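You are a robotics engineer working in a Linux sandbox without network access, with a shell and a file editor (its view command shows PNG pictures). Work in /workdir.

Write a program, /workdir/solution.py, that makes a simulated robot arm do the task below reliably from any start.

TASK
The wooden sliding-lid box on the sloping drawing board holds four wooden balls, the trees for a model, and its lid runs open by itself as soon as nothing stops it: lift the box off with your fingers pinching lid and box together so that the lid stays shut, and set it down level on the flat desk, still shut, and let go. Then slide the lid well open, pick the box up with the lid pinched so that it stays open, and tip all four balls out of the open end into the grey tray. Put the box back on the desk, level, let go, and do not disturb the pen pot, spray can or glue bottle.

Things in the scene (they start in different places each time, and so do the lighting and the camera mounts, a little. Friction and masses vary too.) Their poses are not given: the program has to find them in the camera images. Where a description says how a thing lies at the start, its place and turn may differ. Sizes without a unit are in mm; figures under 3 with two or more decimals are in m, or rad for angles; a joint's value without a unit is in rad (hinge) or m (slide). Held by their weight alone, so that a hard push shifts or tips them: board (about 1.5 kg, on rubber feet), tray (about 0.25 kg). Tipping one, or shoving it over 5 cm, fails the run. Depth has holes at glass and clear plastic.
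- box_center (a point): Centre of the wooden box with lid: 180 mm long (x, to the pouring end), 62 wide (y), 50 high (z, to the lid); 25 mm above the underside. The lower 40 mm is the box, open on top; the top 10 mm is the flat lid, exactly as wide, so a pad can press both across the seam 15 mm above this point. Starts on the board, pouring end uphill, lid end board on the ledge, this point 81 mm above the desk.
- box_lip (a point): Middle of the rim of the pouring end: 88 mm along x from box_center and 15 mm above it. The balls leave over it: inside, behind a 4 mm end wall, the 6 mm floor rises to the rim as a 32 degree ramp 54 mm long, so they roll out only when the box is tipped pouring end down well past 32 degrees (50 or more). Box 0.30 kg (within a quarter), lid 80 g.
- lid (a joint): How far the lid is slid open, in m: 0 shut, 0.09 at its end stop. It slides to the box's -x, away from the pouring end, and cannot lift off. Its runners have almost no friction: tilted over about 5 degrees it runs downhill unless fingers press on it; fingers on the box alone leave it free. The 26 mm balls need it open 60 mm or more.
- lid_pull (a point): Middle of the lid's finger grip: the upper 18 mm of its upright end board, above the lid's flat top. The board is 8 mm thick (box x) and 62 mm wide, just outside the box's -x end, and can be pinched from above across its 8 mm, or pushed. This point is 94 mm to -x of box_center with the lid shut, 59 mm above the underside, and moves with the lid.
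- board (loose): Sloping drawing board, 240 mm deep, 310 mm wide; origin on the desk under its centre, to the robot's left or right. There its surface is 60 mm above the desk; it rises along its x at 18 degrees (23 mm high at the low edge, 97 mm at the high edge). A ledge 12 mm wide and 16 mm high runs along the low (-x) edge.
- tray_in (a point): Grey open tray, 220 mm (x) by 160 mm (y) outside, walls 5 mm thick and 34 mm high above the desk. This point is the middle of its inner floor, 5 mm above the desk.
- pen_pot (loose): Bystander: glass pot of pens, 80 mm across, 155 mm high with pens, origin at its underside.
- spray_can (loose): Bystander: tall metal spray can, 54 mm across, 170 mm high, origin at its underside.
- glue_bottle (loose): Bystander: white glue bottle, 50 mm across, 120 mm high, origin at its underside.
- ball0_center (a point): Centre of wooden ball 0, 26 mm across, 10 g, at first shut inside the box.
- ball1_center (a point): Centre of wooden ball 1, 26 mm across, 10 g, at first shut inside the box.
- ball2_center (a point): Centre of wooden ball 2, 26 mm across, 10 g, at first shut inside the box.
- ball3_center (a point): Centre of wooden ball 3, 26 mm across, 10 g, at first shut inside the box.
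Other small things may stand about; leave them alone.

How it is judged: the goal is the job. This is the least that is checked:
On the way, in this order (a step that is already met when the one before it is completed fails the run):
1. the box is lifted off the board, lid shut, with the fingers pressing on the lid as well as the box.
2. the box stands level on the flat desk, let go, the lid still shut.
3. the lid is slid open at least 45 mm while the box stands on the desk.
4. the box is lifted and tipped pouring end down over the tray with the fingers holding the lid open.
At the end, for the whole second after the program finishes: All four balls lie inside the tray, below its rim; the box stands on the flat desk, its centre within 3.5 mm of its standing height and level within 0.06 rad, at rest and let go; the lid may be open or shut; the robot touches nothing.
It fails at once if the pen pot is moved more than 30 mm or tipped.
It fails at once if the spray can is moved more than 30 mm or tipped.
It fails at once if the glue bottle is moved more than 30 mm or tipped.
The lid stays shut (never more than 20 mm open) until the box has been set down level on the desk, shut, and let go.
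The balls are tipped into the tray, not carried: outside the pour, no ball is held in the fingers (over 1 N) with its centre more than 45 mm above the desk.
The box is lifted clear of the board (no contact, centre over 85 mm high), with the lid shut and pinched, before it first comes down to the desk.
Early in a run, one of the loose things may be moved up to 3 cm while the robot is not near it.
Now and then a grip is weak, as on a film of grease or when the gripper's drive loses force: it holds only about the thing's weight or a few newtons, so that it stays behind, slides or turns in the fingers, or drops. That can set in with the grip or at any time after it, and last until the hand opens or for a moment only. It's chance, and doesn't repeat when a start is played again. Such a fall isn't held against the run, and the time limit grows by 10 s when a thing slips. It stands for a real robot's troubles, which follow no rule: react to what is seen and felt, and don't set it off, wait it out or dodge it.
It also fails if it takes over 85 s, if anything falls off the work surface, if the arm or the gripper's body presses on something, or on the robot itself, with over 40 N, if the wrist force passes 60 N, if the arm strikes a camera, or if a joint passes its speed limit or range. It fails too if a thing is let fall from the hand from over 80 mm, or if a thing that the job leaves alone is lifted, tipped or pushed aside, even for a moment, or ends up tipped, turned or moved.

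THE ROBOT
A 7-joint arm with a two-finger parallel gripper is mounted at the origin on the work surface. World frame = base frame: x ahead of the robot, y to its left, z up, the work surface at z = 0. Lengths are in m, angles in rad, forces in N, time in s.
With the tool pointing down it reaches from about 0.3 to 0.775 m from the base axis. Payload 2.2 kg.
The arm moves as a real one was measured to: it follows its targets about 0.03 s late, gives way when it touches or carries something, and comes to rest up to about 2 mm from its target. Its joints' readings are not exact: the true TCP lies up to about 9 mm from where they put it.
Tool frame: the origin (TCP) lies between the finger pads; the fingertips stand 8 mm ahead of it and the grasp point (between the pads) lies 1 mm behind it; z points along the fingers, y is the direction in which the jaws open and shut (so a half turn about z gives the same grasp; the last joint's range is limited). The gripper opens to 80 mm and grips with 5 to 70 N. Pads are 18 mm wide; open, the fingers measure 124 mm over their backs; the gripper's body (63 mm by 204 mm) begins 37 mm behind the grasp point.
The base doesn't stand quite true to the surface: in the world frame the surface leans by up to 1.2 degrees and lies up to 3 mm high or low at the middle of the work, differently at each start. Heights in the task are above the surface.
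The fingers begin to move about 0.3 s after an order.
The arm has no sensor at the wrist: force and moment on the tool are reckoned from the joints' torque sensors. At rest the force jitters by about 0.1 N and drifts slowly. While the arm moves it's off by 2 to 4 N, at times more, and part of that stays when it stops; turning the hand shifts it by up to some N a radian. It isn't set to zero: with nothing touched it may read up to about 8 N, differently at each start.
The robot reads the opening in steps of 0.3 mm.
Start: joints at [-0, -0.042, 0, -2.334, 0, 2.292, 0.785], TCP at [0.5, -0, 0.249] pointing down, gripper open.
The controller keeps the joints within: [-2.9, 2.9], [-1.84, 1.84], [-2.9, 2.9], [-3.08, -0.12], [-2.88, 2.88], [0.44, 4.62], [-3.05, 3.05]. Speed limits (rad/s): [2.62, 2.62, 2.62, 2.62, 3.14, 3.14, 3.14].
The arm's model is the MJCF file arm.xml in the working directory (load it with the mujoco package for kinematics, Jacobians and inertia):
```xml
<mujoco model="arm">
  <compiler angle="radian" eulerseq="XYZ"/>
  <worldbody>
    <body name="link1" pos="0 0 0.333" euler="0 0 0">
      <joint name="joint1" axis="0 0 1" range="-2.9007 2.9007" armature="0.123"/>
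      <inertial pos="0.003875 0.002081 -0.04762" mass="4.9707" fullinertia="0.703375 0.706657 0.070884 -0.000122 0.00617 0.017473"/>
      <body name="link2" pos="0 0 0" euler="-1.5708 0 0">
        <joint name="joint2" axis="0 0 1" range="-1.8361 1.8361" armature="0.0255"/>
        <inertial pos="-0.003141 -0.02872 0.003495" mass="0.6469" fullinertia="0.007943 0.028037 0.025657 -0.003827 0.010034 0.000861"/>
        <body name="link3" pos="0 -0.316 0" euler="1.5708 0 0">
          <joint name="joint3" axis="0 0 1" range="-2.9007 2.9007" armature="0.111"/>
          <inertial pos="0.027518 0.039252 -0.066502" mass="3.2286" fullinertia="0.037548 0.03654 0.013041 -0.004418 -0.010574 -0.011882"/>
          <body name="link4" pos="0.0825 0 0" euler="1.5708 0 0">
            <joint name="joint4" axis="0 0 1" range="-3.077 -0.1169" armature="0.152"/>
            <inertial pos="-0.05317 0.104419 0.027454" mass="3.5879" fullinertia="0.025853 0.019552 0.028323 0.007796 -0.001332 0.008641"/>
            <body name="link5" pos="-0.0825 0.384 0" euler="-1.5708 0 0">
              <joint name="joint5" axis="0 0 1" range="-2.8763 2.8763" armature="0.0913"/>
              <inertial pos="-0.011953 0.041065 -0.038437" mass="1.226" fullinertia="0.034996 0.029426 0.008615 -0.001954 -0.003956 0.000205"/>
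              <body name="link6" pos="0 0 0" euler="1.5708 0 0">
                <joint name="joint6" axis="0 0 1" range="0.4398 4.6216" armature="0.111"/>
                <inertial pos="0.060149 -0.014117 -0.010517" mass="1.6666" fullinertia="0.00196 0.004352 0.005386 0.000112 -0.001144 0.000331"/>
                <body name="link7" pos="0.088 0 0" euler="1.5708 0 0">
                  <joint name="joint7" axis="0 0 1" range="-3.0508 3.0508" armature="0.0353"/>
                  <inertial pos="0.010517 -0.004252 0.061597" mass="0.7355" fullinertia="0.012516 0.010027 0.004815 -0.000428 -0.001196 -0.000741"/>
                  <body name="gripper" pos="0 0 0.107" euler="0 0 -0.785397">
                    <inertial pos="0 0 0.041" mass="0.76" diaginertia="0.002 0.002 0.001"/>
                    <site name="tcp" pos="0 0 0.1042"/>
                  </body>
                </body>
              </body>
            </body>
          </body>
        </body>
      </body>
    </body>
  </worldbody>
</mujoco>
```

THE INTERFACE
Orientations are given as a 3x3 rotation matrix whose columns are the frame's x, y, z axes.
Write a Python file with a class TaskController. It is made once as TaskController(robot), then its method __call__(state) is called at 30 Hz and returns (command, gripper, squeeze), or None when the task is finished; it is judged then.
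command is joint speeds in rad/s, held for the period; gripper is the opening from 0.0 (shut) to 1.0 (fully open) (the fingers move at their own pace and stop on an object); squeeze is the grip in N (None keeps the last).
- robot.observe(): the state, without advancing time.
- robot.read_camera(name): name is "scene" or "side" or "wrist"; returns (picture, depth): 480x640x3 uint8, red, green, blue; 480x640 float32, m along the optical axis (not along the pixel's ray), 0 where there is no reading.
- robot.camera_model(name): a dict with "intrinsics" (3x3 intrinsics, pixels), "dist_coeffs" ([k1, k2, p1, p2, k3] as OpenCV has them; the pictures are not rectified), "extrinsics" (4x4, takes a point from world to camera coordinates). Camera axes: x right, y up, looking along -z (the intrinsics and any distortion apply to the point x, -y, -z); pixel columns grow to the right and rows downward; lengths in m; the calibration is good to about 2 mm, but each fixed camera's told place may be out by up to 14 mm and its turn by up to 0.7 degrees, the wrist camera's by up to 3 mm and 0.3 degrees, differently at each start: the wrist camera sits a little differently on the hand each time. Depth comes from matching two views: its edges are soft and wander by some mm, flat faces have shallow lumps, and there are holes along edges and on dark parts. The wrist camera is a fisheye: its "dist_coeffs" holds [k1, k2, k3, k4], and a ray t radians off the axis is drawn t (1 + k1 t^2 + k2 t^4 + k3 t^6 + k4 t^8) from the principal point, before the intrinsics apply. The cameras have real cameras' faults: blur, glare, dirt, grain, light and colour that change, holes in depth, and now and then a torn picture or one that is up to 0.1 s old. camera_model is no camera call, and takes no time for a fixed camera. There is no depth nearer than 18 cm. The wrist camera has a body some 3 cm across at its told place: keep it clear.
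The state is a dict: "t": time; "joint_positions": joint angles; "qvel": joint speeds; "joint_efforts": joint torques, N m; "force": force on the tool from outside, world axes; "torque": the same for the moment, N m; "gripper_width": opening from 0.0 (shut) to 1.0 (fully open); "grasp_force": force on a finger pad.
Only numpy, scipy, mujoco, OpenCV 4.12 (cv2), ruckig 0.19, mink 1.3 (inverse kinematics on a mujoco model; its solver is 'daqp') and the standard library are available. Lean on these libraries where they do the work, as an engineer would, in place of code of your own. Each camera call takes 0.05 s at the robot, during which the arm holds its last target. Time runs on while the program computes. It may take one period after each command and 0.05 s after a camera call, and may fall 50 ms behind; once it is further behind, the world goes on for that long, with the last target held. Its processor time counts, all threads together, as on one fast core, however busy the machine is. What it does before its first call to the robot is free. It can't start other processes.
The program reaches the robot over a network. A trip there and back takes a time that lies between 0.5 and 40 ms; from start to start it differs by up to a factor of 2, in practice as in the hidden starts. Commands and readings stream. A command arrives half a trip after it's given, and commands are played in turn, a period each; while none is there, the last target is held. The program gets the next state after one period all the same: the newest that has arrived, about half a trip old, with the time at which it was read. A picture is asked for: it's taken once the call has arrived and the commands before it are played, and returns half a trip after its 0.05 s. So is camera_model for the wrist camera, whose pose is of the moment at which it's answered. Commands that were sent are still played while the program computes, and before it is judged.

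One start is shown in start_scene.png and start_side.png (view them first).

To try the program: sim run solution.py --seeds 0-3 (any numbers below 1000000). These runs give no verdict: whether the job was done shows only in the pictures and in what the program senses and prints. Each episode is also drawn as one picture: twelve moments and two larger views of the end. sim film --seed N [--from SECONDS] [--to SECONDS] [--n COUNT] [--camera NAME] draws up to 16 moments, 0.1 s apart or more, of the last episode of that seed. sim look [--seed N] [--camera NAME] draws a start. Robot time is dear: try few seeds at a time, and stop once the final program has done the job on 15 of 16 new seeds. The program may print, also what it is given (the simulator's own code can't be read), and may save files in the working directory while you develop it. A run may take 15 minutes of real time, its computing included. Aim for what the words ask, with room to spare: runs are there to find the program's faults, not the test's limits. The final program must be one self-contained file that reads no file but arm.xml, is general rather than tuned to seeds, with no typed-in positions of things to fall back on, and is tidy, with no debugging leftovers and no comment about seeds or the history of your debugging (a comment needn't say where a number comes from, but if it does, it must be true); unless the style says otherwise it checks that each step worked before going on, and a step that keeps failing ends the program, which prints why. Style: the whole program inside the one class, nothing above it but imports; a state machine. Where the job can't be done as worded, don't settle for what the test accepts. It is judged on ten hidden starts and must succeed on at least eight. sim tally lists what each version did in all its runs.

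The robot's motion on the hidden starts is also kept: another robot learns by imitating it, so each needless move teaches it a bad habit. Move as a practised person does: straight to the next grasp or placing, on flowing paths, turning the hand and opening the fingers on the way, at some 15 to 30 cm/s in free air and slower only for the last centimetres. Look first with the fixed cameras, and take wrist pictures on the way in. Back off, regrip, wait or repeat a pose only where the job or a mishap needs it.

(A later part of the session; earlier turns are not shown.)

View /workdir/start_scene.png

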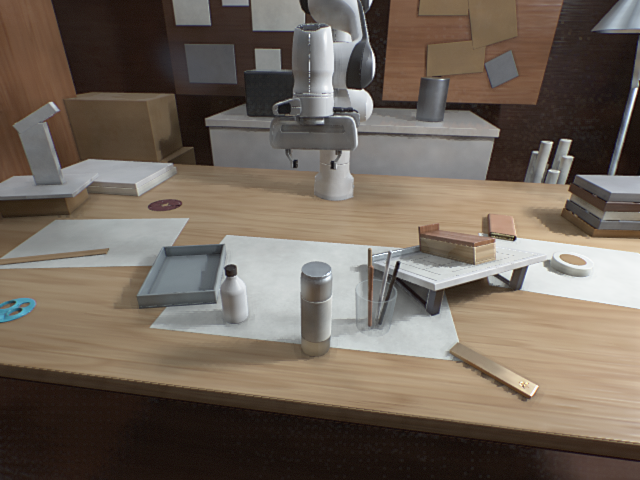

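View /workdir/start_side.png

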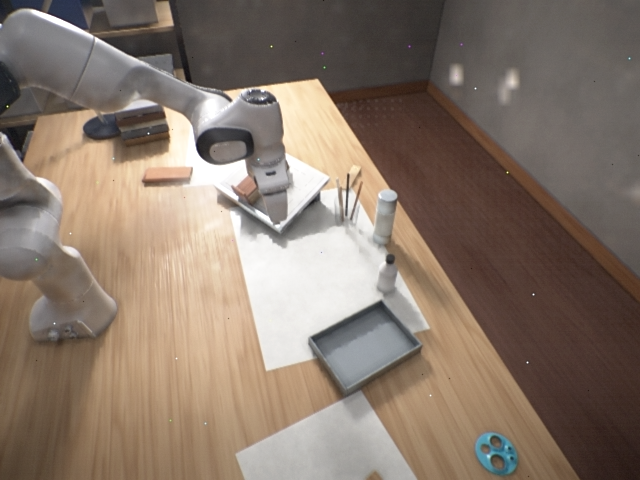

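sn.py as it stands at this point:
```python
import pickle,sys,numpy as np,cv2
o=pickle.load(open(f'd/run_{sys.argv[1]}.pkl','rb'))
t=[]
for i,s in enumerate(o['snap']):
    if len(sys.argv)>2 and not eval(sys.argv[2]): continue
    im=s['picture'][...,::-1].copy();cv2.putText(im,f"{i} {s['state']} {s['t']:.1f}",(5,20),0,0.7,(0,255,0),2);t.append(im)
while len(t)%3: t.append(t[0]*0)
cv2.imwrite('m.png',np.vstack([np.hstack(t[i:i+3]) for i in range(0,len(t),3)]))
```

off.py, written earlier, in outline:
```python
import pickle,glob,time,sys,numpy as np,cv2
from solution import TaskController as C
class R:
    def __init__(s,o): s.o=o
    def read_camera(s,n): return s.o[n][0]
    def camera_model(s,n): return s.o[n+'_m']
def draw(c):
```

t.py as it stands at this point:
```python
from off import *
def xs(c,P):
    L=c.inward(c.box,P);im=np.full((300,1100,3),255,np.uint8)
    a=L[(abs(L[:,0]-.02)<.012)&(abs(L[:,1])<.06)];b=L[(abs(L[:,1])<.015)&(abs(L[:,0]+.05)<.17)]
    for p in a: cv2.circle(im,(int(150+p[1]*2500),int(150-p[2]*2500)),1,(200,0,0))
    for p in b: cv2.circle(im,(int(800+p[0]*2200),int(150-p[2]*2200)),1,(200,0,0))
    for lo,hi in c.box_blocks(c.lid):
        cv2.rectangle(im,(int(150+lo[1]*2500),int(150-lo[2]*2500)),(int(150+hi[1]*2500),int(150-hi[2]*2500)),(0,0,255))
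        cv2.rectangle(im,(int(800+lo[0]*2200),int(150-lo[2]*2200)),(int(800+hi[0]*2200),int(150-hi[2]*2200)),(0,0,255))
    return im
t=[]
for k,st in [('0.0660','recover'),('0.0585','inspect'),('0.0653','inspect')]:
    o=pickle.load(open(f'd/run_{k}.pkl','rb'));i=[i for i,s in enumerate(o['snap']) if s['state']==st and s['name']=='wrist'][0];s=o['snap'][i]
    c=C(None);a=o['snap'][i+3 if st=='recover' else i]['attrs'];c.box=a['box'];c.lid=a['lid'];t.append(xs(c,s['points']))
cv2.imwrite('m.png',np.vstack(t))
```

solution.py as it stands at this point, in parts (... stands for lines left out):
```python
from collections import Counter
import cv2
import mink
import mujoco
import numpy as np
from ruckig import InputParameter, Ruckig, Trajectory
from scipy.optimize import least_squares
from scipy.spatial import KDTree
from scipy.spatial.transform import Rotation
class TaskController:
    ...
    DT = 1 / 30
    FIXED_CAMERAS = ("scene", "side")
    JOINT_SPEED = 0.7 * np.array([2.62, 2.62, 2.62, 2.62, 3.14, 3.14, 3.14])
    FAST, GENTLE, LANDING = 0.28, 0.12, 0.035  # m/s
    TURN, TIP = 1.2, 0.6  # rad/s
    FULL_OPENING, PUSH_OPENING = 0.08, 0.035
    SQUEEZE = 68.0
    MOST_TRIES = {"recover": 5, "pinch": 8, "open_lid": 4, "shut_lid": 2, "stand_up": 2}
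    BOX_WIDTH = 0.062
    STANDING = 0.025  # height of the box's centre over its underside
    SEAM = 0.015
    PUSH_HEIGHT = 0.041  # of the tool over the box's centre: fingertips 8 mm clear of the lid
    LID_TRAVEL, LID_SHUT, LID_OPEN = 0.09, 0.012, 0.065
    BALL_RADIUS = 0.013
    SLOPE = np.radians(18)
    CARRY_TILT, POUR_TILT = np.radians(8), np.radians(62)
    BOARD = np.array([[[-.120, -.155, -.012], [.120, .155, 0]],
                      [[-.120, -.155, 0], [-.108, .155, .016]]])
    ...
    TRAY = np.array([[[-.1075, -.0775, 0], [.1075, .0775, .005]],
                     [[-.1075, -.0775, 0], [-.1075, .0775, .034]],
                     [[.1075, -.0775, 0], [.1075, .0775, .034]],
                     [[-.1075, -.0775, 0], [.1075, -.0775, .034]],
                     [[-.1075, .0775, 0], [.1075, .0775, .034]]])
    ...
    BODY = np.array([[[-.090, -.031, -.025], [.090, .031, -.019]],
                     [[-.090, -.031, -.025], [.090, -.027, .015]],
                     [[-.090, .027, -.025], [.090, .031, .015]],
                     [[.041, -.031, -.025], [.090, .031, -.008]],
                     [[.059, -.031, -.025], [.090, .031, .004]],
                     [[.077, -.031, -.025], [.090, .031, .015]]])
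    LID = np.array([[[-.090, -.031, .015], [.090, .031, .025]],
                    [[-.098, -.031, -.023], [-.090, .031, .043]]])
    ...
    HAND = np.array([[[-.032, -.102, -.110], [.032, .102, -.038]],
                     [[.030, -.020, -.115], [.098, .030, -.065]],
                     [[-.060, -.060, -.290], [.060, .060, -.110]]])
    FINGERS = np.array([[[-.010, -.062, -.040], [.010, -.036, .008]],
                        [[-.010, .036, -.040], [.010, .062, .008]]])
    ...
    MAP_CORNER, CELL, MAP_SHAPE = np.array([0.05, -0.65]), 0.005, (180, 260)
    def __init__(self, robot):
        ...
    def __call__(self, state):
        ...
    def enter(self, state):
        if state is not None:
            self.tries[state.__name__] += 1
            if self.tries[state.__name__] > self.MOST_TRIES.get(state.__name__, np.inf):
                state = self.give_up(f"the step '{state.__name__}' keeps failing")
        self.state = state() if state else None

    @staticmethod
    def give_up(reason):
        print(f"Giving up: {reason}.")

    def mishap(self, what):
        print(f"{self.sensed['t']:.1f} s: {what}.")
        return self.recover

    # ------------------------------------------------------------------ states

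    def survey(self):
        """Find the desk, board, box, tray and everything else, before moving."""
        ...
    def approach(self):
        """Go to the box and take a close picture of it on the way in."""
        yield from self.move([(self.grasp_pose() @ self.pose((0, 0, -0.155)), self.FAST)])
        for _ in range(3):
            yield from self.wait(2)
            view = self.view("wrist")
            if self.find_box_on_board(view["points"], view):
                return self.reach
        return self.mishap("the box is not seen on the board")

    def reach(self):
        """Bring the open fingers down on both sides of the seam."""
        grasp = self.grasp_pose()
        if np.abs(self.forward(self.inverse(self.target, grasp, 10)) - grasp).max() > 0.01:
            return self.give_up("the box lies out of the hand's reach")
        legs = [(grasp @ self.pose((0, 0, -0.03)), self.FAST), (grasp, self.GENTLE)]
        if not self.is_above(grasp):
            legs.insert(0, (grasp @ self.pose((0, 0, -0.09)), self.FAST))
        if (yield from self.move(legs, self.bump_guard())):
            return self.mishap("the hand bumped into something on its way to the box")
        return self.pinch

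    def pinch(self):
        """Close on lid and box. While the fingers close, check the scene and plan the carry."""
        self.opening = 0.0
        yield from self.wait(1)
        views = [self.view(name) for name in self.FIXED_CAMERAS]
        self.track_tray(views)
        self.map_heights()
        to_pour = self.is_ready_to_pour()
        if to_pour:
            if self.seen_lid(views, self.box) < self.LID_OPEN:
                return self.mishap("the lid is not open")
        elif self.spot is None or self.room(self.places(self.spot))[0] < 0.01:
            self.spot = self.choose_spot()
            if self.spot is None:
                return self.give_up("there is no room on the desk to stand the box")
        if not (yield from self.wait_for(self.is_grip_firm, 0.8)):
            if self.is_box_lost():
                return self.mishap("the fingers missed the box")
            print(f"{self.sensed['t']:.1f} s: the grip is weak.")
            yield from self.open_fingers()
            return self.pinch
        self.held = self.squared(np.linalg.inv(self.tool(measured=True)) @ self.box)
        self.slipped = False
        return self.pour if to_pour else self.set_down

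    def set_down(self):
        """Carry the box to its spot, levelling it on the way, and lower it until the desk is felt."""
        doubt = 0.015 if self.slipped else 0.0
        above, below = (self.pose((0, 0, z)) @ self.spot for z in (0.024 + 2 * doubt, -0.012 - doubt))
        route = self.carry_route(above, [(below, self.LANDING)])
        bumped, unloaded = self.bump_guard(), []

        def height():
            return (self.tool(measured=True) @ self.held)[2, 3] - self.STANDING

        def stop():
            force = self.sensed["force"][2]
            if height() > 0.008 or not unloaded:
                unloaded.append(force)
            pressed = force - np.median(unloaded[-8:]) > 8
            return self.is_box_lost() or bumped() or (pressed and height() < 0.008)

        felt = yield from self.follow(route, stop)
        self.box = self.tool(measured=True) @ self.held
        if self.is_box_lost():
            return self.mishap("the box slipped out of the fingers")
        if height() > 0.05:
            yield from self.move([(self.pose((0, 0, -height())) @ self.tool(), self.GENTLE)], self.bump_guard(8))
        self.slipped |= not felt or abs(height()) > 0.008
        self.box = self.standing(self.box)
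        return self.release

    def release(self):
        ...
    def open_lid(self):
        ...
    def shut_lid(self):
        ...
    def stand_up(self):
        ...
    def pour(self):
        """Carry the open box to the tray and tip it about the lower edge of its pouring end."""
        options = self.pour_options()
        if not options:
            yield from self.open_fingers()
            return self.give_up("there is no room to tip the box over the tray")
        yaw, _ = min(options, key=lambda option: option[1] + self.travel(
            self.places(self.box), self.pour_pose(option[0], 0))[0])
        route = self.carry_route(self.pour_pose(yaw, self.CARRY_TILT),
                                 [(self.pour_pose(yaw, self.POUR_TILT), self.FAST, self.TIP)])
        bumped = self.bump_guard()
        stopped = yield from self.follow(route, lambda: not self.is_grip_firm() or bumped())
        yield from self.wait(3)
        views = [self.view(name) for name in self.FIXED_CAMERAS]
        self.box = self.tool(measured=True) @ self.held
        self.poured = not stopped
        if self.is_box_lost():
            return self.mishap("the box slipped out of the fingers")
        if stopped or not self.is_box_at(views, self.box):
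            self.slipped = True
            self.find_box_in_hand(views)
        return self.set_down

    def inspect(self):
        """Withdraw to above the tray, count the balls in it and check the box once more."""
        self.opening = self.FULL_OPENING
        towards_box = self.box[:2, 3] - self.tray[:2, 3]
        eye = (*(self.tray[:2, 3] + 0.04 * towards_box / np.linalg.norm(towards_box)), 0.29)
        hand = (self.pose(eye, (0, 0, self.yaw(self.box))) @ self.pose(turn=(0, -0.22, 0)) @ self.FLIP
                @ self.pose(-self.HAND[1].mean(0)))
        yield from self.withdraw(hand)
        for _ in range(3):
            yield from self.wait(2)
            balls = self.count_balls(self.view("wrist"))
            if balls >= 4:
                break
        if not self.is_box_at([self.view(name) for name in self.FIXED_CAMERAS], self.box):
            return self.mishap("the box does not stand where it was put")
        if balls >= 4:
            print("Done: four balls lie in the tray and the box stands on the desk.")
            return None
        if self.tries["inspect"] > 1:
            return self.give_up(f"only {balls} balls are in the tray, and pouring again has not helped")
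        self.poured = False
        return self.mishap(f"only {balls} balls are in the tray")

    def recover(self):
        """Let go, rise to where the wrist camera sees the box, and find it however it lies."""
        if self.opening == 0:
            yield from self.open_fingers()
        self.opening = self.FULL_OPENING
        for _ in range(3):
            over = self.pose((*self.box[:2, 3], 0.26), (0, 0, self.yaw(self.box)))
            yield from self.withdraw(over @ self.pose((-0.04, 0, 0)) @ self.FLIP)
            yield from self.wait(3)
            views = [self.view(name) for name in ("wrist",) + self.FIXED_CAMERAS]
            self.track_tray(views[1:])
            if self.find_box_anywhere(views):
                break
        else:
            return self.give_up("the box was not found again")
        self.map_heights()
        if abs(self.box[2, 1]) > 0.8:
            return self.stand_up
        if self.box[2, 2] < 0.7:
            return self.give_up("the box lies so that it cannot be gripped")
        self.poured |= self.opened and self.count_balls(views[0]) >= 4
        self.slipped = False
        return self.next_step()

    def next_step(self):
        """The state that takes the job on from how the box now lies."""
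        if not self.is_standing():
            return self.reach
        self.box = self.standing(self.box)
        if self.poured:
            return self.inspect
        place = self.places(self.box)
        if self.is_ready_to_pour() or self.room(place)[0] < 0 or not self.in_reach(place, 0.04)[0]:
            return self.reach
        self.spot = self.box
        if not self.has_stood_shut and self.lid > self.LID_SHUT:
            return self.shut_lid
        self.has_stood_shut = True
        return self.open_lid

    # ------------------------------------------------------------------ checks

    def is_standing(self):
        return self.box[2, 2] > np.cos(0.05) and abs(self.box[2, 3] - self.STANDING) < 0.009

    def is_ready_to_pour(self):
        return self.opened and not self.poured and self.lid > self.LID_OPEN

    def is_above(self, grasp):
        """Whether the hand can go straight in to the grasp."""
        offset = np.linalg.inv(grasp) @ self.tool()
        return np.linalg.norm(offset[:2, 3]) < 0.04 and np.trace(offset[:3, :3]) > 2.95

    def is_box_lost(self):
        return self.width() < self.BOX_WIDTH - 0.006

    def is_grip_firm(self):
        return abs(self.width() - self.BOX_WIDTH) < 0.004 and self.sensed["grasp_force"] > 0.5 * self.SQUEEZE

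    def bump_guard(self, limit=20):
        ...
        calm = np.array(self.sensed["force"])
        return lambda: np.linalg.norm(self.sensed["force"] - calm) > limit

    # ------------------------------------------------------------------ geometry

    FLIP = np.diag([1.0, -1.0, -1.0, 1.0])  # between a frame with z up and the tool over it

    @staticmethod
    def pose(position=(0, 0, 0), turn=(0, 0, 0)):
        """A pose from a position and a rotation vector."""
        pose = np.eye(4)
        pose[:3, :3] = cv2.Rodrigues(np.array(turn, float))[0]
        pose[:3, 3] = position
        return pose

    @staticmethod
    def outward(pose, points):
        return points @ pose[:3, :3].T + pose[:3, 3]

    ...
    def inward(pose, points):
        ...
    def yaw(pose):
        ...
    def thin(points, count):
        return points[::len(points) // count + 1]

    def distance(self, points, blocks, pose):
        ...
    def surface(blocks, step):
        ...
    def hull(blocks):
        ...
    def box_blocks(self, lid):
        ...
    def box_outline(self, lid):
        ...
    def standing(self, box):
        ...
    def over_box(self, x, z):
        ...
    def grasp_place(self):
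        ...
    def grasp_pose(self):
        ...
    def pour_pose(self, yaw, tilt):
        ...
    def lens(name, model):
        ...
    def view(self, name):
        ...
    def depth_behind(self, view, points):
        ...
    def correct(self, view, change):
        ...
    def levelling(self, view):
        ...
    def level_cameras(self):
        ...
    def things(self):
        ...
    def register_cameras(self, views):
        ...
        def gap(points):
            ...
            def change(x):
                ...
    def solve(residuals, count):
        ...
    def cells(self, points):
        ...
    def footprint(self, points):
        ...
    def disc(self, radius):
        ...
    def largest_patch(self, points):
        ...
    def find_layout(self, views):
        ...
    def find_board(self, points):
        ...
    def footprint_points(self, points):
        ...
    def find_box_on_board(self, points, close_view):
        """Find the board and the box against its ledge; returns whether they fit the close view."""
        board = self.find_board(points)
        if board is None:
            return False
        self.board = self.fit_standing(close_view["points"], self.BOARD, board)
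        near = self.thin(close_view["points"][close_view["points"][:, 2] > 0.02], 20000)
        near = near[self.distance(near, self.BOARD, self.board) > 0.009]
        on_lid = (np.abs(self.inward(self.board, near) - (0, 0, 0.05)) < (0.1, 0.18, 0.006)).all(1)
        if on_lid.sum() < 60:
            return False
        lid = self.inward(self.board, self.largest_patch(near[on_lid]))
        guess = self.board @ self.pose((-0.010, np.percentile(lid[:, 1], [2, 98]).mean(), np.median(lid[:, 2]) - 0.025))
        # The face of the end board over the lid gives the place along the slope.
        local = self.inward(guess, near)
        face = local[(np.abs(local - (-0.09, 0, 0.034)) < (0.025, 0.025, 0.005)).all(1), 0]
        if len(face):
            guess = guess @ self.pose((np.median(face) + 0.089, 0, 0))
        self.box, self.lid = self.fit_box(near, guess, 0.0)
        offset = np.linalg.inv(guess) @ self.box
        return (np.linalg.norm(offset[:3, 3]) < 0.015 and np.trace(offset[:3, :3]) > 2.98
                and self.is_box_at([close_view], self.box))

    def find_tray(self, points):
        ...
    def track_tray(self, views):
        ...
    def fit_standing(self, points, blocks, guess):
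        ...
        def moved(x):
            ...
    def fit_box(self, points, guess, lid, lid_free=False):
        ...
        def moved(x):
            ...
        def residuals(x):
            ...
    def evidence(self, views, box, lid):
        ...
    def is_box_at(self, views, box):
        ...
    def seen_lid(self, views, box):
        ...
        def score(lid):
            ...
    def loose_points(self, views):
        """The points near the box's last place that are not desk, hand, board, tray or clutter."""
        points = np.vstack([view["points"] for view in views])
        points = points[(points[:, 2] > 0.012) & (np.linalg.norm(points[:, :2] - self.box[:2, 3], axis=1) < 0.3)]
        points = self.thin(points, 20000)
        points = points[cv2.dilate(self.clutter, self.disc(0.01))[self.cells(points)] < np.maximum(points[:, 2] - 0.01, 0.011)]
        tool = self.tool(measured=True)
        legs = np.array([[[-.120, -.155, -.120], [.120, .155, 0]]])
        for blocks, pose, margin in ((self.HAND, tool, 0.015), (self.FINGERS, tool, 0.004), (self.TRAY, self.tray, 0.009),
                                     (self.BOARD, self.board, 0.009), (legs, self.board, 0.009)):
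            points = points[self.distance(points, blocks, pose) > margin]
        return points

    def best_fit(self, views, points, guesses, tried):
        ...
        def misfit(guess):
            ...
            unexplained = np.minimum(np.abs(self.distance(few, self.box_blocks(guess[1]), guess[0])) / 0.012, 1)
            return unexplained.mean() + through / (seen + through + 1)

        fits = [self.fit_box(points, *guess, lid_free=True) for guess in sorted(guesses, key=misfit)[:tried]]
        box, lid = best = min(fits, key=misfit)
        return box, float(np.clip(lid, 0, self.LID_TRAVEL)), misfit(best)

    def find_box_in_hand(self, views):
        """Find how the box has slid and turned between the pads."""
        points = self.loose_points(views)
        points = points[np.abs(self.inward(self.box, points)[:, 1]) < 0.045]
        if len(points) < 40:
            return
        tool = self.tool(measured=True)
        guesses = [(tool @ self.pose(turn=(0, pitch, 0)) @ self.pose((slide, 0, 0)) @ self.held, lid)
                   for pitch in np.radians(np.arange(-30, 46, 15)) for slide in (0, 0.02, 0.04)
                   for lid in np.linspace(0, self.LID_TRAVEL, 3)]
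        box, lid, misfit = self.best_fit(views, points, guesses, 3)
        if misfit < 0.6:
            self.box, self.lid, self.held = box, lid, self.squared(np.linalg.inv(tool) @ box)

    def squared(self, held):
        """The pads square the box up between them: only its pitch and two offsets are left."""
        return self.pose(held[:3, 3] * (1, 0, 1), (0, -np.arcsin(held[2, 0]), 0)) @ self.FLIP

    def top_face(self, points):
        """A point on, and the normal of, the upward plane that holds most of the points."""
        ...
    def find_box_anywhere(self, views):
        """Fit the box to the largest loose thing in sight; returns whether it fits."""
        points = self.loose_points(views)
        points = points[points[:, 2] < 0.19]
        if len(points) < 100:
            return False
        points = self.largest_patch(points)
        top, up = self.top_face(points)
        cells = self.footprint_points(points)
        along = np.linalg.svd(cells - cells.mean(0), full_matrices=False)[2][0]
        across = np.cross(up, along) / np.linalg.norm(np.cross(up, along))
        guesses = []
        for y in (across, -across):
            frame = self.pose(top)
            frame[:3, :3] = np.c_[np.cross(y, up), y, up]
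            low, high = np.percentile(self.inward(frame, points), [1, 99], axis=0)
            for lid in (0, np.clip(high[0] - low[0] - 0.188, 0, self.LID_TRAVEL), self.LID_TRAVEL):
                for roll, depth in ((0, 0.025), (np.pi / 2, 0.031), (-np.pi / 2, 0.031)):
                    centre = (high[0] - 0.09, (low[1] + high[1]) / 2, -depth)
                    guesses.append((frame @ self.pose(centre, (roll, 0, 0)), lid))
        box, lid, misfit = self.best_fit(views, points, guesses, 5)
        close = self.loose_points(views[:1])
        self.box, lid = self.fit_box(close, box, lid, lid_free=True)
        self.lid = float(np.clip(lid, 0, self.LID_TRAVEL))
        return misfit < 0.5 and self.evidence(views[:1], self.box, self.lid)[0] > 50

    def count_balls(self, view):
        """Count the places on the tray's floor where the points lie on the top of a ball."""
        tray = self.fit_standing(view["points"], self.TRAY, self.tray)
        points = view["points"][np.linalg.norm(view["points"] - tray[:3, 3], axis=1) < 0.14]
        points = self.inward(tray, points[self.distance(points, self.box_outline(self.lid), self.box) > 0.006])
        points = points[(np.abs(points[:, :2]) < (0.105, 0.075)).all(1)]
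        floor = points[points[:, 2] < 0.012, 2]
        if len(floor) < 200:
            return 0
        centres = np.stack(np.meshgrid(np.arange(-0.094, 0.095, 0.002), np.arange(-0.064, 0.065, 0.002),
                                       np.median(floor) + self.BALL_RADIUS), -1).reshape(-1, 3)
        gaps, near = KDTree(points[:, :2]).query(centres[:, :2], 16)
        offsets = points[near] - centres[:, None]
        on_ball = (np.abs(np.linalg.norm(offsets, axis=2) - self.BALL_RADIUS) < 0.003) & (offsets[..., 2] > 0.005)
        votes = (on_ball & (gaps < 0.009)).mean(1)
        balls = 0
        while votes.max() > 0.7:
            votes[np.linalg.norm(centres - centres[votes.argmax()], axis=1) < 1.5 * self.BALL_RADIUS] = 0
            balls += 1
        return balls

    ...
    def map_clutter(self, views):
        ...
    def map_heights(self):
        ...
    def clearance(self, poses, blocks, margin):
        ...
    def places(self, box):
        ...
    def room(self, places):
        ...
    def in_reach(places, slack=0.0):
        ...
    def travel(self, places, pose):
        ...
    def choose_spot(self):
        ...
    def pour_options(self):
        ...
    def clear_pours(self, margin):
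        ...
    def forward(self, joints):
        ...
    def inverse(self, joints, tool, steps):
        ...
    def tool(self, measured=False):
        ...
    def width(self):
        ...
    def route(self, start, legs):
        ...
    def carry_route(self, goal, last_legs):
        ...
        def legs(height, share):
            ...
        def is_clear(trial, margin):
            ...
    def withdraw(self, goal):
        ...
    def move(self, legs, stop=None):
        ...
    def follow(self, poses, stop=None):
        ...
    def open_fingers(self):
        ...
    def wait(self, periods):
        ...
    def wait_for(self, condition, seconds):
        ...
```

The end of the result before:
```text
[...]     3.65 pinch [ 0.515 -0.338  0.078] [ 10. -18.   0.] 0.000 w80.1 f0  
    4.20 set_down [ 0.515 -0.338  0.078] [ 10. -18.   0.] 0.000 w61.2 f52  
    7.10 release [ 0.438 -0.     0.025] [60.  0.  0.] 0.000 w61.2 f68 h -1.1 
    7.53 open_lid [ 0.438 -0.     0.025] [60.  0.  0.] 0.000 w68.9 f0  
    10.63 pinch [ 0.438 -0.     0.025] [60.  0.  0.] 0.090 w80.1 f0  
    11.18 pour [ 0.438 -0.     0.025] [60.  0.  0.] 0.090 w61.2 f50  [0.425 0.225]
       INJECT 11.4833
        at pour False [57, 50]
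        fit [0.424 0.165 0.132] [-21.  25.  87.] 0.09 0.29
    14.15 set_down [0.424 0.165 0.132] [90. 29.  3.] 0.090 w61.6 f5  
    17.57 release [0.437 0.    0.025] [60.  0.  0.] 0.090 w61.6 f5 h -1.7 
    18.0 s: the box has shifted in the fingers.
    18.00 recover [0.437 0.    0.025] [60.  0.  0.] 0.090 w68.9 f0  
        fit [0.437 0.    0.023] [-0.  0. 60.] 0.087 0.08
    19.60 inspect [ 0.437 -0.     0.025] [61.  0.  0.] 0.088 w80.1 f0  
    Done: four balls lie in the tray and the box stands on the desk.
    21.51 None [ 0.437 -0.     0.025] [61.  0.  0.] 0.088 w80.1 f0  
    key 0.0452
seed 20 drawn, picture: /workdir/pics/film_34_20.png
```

```bash
cd /workdir; python sn.py 0.0725 "s['name']=='wrist' and s['state']=='recover'"; cp m.png a.png; python sn.py 0.0432 "s['name']=='wrist' and s['state'] in('recover','inspect')"; python -c "
import cv2,numpy as np
cv2.imwrite('m.png',np.vstack([cv2.imread('a.png'),cv2.imread('m.png')]))"; python pl.py 0.0432 8 20
```

View /workdir/m.png

View /workdir/m2.png

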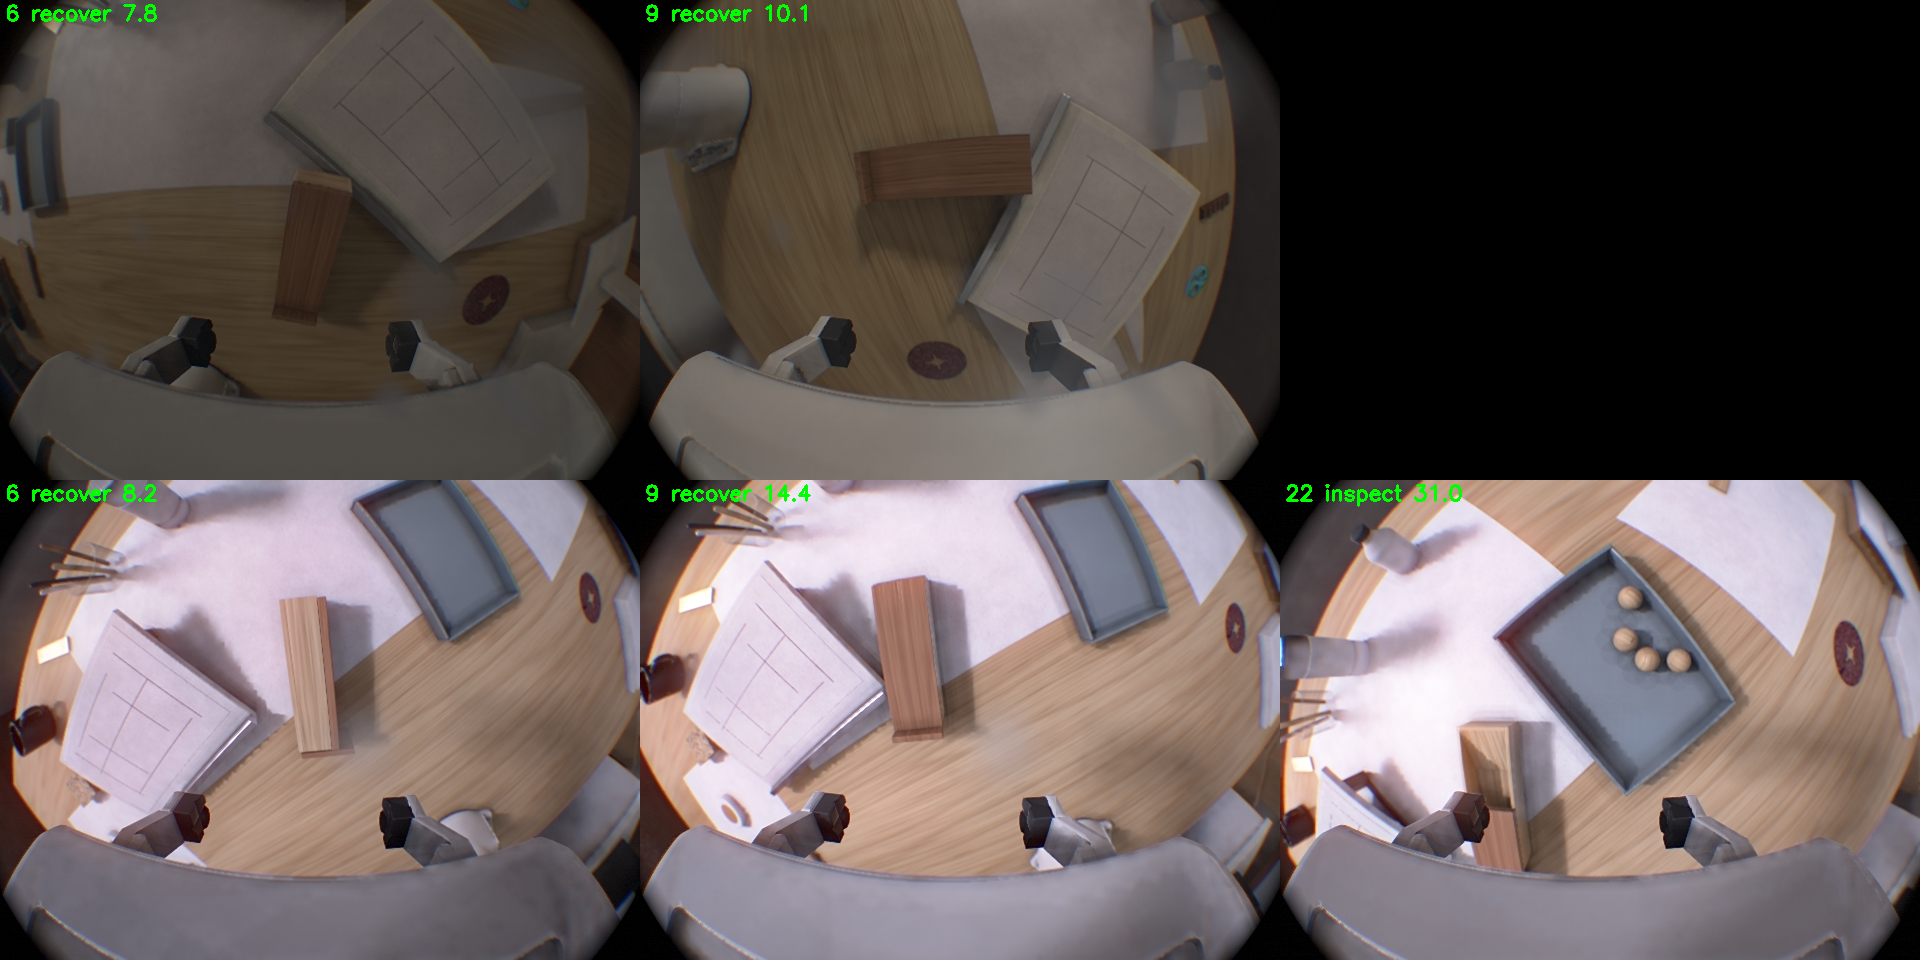

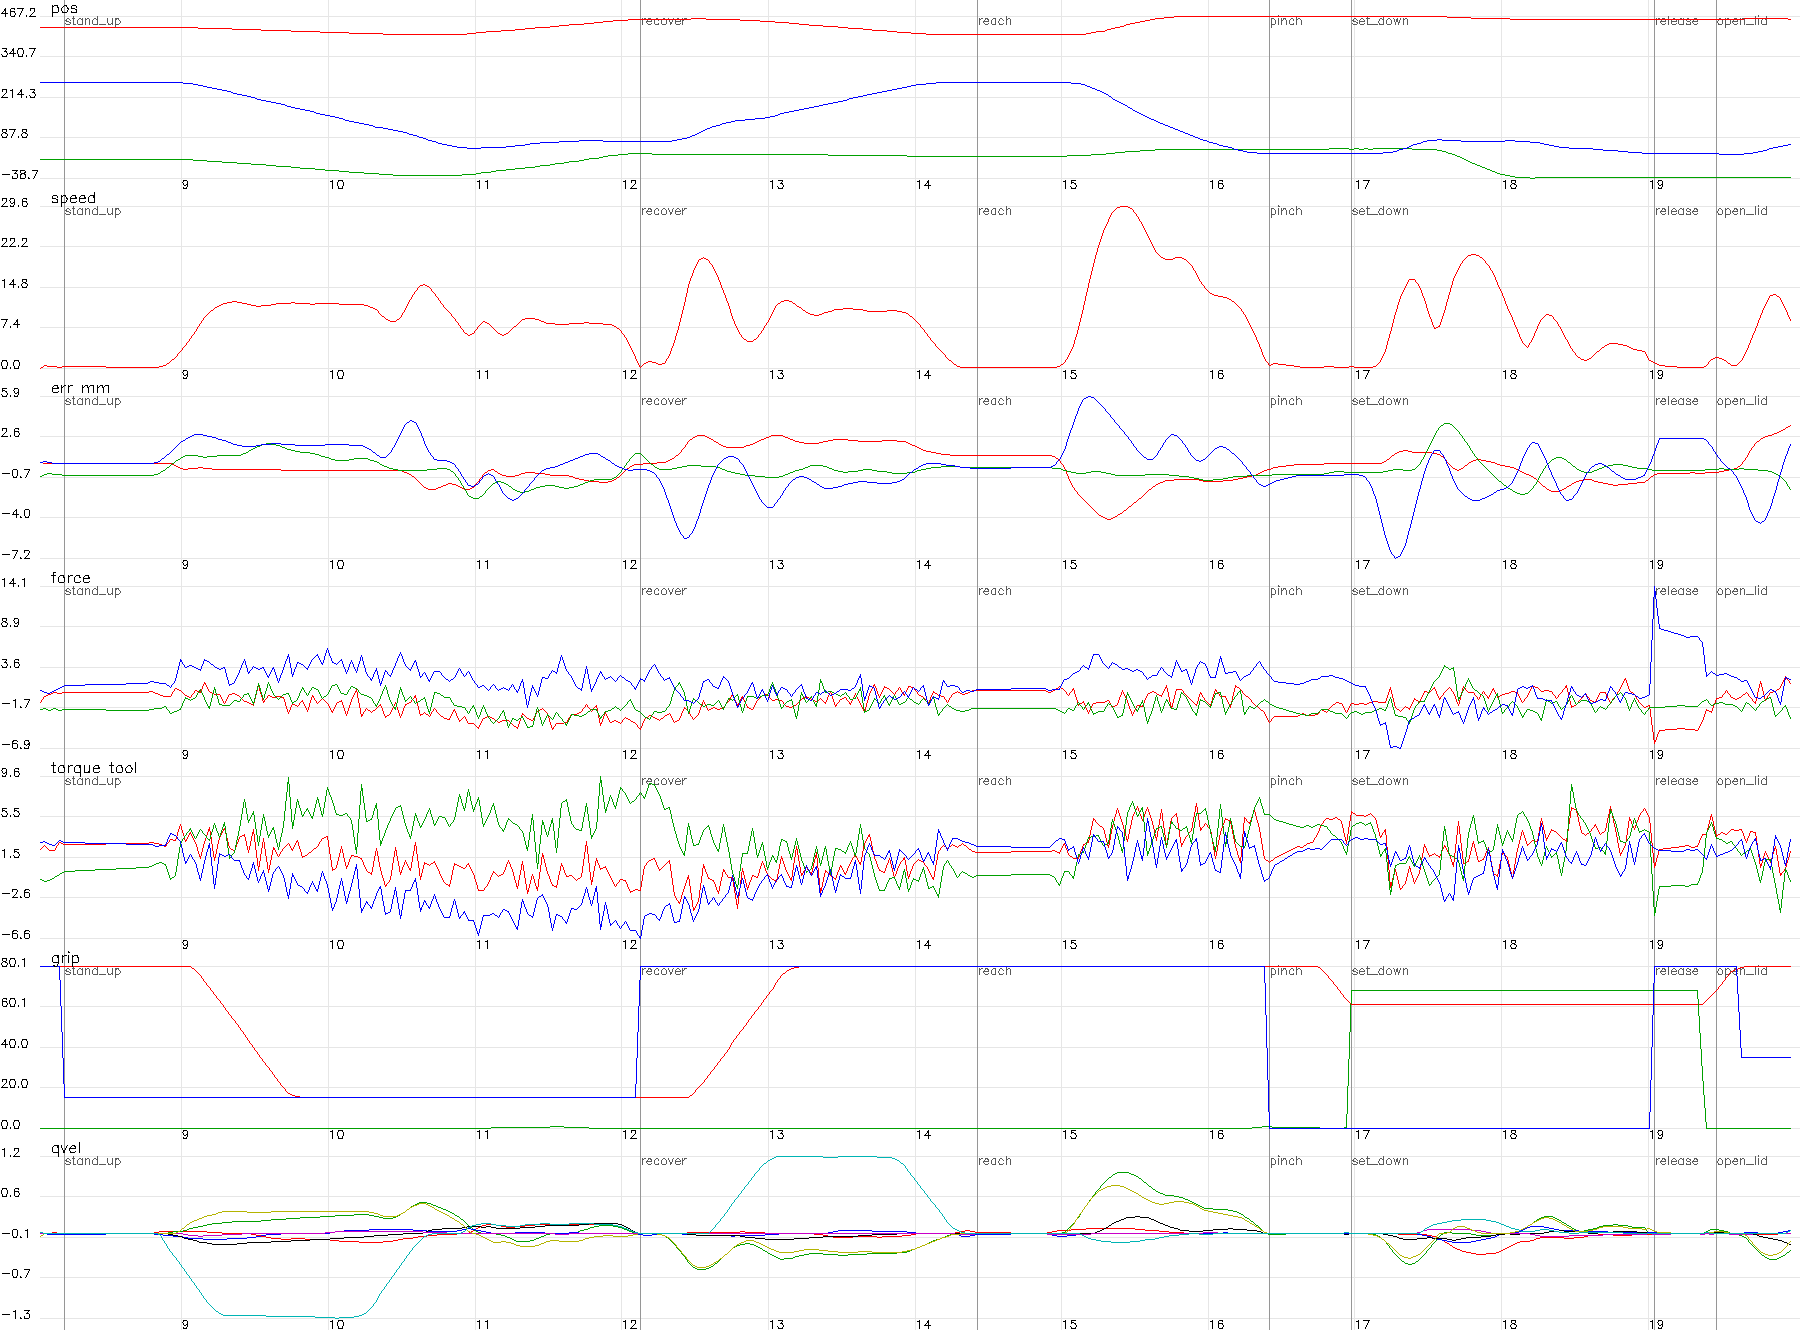

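```bash
cd /workdir; cat > e5.py <<'E'
exec(open('ed.py').read())
rep('''        self.box, self.lid = self.fit_box(near, guess, 0.0)
''','''        self.box, self.lid = self.fit_box(near, guess, 0.0)
        # The ledge, which touches the end board, places the board better than its height does.
        self.board = self.board @ self.pose((self.inward(self.board, self.box[:3, 3])[0] + 0.009, 0, 0))
''')
rep('''            self.track_tray(views[1:])
''','''            self.track_tray(views[1:])
''')
rep('''        """Fit the box to the largest loose thing in sight; returns whether it fits."""
''','''        """Fit the box to the largest loose thing in sight; returns whether it fits."""
        self.board = self.fit_standing(views[0]["points"], self.BOARD, self.board)
''')
between('''        close = self.loose_points(views[:1])''',"    def count_balls",'''        if misfit > 0.4:
            self.box = self.pose(cells.mean(0), (0, 0, self.yaw(self.box)))
            return False
        self.box, lid = self.fit_box(self.loose_points(views[:1]), box, lid, lid_free=True)
        self.lid = float(np.clip(lid, 0, self.LID_TRAVEL))
        return self.evidence(views[:1], self.box, self.lid)[0] > 50

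''')
between('''        points = points[cv2.dilate(self.clutter''',"        return points\n",'''        clutter = cv2.dilate(self.clutter, self.disc(0.01))[self.cells(points)]
        points = points[clutter < np.maximum(points[:, 2] - 0.01, 0.011)]
        tool = self.tool(measured=True)
        underneath = np.array([[[-.120, -.155, -.120], [.120, .155, 0]]])
        for blocks, pose, margin in ((self.HAND, tool, 0.015), (self.FINGERS, tool, 0.004),
                                     (self.TRAY, self.tray, 0.012), (self.BOARD, self.board, 0.012),
                                     (underneath, self.board, 0.012)):
            points = points[self.distance(points, blocks, pose) > margin]
''')
rep('''        if stopped or not self.is_box_at(views, self.box):
            self.slipped = True
            self.find_box_in_hand(views)
''','''        if stopped or not self.is_box_at(views, self.box):
            self.slipped = self.has_shifted_in_hand(views) or stopped
''')
between("    def find_box_in_hand","    def squared",'''    def has_shifted_in_hand(self, views):
        """Find how the box now lies between the pads; returns whether it has slid or turned."""
        points = self.loose_points(views)
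        points = points[np.abs(self.inward(self.box, points)[:, 1]) < 0.045]
        if len(points) < 40:
            return True
        tool = self.tool(measured=True)
        guesses = [(tool @ self.pose(turn=(0, pitch, 0)) @ self.pose((slide, 0, 0)) @ self.held, lid)
                   for pitch in np.radians(np.arange(-30, 46, 15)) for slide in (0, 0.02, 0.04)
                   for lid in np.linspace(0, self.LID_TRAVEL, 3)]
        box, lid, misfit = self.best_fit(views, points, guesses, 3)
        held = self.squared(np.linalg.inv(tool) @ box)
        change = np.abs(held - self.held)
        if change[:3, 3].max() < 0.012 and change[2, 0] < 0.1 and abs(lid - self.lid) < 0.015:
            return False
        if misfit < 0.6:
            self.box, self.lid, self.held = tool @ held, lid, held
        return True

''')
open('solution.py','w').write(s)
E
python e5.py; cat > t.py <<'E'
from off import *
from scipy.spatial.transform import Rotation
for k in ['0.0725','0.0432','0.0639','0.0452']:
    o=pickle.load(open(f'd/run_{k}.pkl','rb'));S=o['snap'];M={e[1]:e[2] for e in o['models']}
    for i,s in enumerate(S):
        rec=s['state']=='recover' and s['name']=='wrist';pour=s['state']=='pour' and s['name']=='scene'
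        if not(rec or pour) or S[i+1]['depth'] is None: continue
        c=C(None);c.lenses={n:C.lens(n,m) for n,m in M.items()};c.sensed=s['sensed'];c.clutter=np.zeros(c.MAP_SHAPE,'f4')
        for a in('base','box','lid','board','tray','held'): setattr(c,a,s['attrs'][a])
        V=[dict(name=v['name'],pose=v['pose'],depth=v['depth'].astype('f4'),points=v['points'].astype(float)) for v in S[i:i+(3 if rec else 2)]]
        t=time.time()
        if rec: r=c.find_box_anywhere(V)
        else: c.box=c.tool(True)@c.held;r=c.has_shifted_in_hand(V)
        print(k,s['state'],r,c.box[:3,3],Rotation.from_matrix(c.box[:3,:3]).as_euler('ZYX',True).round(),c.lid,round(time.time()-t,2))
E
OMP_NUM_THREADS=1 python t.py
```

```text
0.0725 recover True [ 0.3297 -0.238   0.0428] [-11. -13.  -1.] 0.000696762482881184 0.51
0.0725 recover True [ 0.3316 -0.2385  0.0414] [-10. -13.  -1.] 0.0 0.61
0.0725 pour False [0.4679 0.2937 0.1335] [60. 62.  0.] 0.09 0.29
0.0432 recover True [0.4414 0.0084 0.0291] [-34.   0.  90.] 0.0 0.39
0.0432 recover True [0.4695 0.0501 0.023 ] [-26.  -0.   0.] 0.0022877740864648477 0.4
0.0432 pour False [ 0.4663 -0.1745  0.1346] [-89.  62.   1.] 0.09 0.2
0.0639 pour False [0.5149 0.1449 0.1338] [60. 62.  0.] 0.09 0.23
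0.0639 recover True [0.4571 0.0293 0.0234] [64. -0.  0.] 0.03754914136047445 0.33
0.0452 pour True [0.4253 0.1646 0.1322] [90. 29.  0.] 0.09 0.17
0.0452 recover True [ 0.4368 -0.0003  0.0226] [61.  0.  0.] 0.08769317350333289 0.46
```

```bash
cd /workdir; cat > e6.py <<'E'
exec(open('ed.py').read())
rep('''            yield from self.wait(2)
            view = self.view("wrist")
            if self.find_box_on_board(view["points"], view):
                return self.reach
''','''            yield from self.wait(2)
            before, view = self.box, self.view("wrist")
            # A box that is not where it was last seen has to be seen there twice.
            if self.find_box_on_board(view["points"], view) and self.is_near(before, self.box, 0.014, 0.06):
                return self.reach
''')
rep("        if not self.is_above(grasp):\n","        if not self.is_near(legs[0][0], self.tool(), 0.135, 0.2):\n")
between("    def is_above","    def is_box_lost",'''    @staticmethod
    def is_near(a, b, distance, angle):
        offset = np.linalg.inv(a) @ b
        return np.linalg.norm(offset[:3, 3]) < distance and np.trace(offset[:3, :3]) > 1 + 2 * np.cos(angle)

''')
rep('''        offset = np.linalg.inv(guess) @ self.box
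        return (np.linalg.norm(offset[:3, 3]) < 0.015 and np.trace(offset[:3, :3]) > 2.98
                and self.is_box_at([close_view], self.box))
''','''        return self.is_near(guess, self.box, 0.015, 0.14) and self.is_box_at([close_view], self.box)
''')
rep('''        change = np.abs(held - self.held)
        if change[:3, 3].max() < 0.012 and change[2, 0] < 0.1 and abs(lid - self.lid) < 0.015:
''','''        if self.is_near(held, self.held, 0.014, 0.1) and abs(lid - self.lid) < 0.015:
''')
rep('''        route = self.carry_route(above, [(below, self.LANDING)])
''','''        box = self.tool() @ self.held
        if np.linalg.norm(box[:2, 3] - self.spot[:2, 3]) < 0.01:
            route = self.route(box, [(below, 2 * self.LANDING)]) @ np.linalg.inv(self.held)
        else:
            route = self.carry_route(above, [(below, self.LANDING)])
''')
rep('''or stopped
        return self.set_down
''','''or stopped
        if stopped and self.has_room(self.box):
            self.spot = self.standing(self.box)
        return self.set_down
''')
rep('''        place = self.places(self.box)
        if self.is_ready_to_pour() or self.room(place)[0] < 0 or not self.in_reach(place, 0.04)[0]:
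''','''        if self.is_ready_to_pour() or not self.has_room(self.box):
''')
rep("self.spot is None or self.room(self.places(self.spot))[0] < 0.01:","self.spot is None or not self.has_room(self.spot):")
rep('''    def is_ready_to_pour''','''    def has_room(self, box):
        """Whether the lid could be opened with the box standing at this place."""
        place = self.places(box)
        return self.room(place)[0] > 0 and self.in_reach(place, 0.04)[0]

    def is_ready_to_pour''')
open('solution.py','w').write(s)
E
python e6.py; cat > t.py <<'E'
from off import *
for f in sorted(glob.glob('d/run*')):
    try: o=pickle.load(open(f,'rb'))
    except Exception: continue
    S=o['snap'];M={e[1]:e[2] for e in o['models']};out=[]
    c=C(None);c.lenses={n:C.lens(n,m) for n,m in M.items()}
    for i,s in enumerate(S):
        if s['name']!='scene' or s['state'] not in('release','pinch') or S[i+1]['depth'] is None or abs(s['attrs']['box'][2,3]-.025)>.002: continue
        V=[dict(name=v['name'],pose=v['pose'],depth=v['depth'].astype('f4')) for v in S[i:i+2]];b=s['attrs']['box']
        sc=[int(np.dot(c.evidence(V,b,l),(1,-2))) for l in (0,.03,.06,.09)];out.append((s['state'][:3],round(float(s['attrs']['lid']),2),sc))
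    print(f[6:12],*out[:2])
E
python t.py
```

```text
0.0426 ('pin', 0.09, [112, 169, 240, 285])
0.0432 ('pin', 0.0, [266, 241, 169, 104]) ('rel', 0.0, [220, 189, 101, -5])
0.0452 ('rel', 0.0, [223, 192, 132, 35]) ('pin', 0.09, [78, 132, 189, 236])
0.0510 ('rel', 0.0, [229, 199, 127, 61]) ('pin', 0.09, [-44, 46, 132, 178])
0.0549 ('rel', 0.0, [260, 236, 188, 116]) ('pin', 0.09, [96, 148, 202, 248])
0.0559 ('rel', 0.0, [268, 229, 157, 89]) ('pin', 0.09, [33, 111, 195, 227])
0.0585 ('rel', 0.0, [263, 227, 160, 106]) ('pin', 0.09, [40, 106, 194, 228])
0.0639 ('rel', 0.0, [270, 239, 176, 81]) ('pin', 0.09, [111, 161, 218, 267])
0.0653 ('rel', 0.0, [256, 219, 166, 109]) ('pin', 0.09, [114, 170, 219, 236])
0.0660 ('rel', 0.0, [276, 240, 172, 100]) ('pin', 0.09, [38, 114, 202, 248])
0.0689 ('rel', 0.0, [214, 186, 120, 63]) ('pin', 0.09, [32, 80, 146, 187])
0.0703 ('pin', 0.09, [-21, 69, 157, 185])
0.0712 ('rel', 0.0, [266, 231, 175, 107]) ('pin', 0.09, [137, 181, 228, 257])
0.0725 ('rel', 0.0, [211, 191, 142, 89]) ('pin', 0.09, [54, 108, 163, 194])
0.0856 ('rel', 0.0, [274, 248, 177, 80]) ('pin', 0.09, [115, 167, 228, 287])
0.0863 ('rel', 0.0, [262, 219, 147, 69]) ('pin', 0.09, [22, 84, 167, 202])
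0.0906 ('rel', 0.0, [240, 197, 125, 63]) ('pin', 0.09, [36, 118, 198, 228])
0.0924 ('rel', 0.0, [229, 195, 117, 31]) ('pin', 0.09, [4, 69, 150, 180])
0.1042 ('rel', 0.0, [196, 156, 101, 47]) ('pin', 0.09, [25, 81, 153, 177])
```

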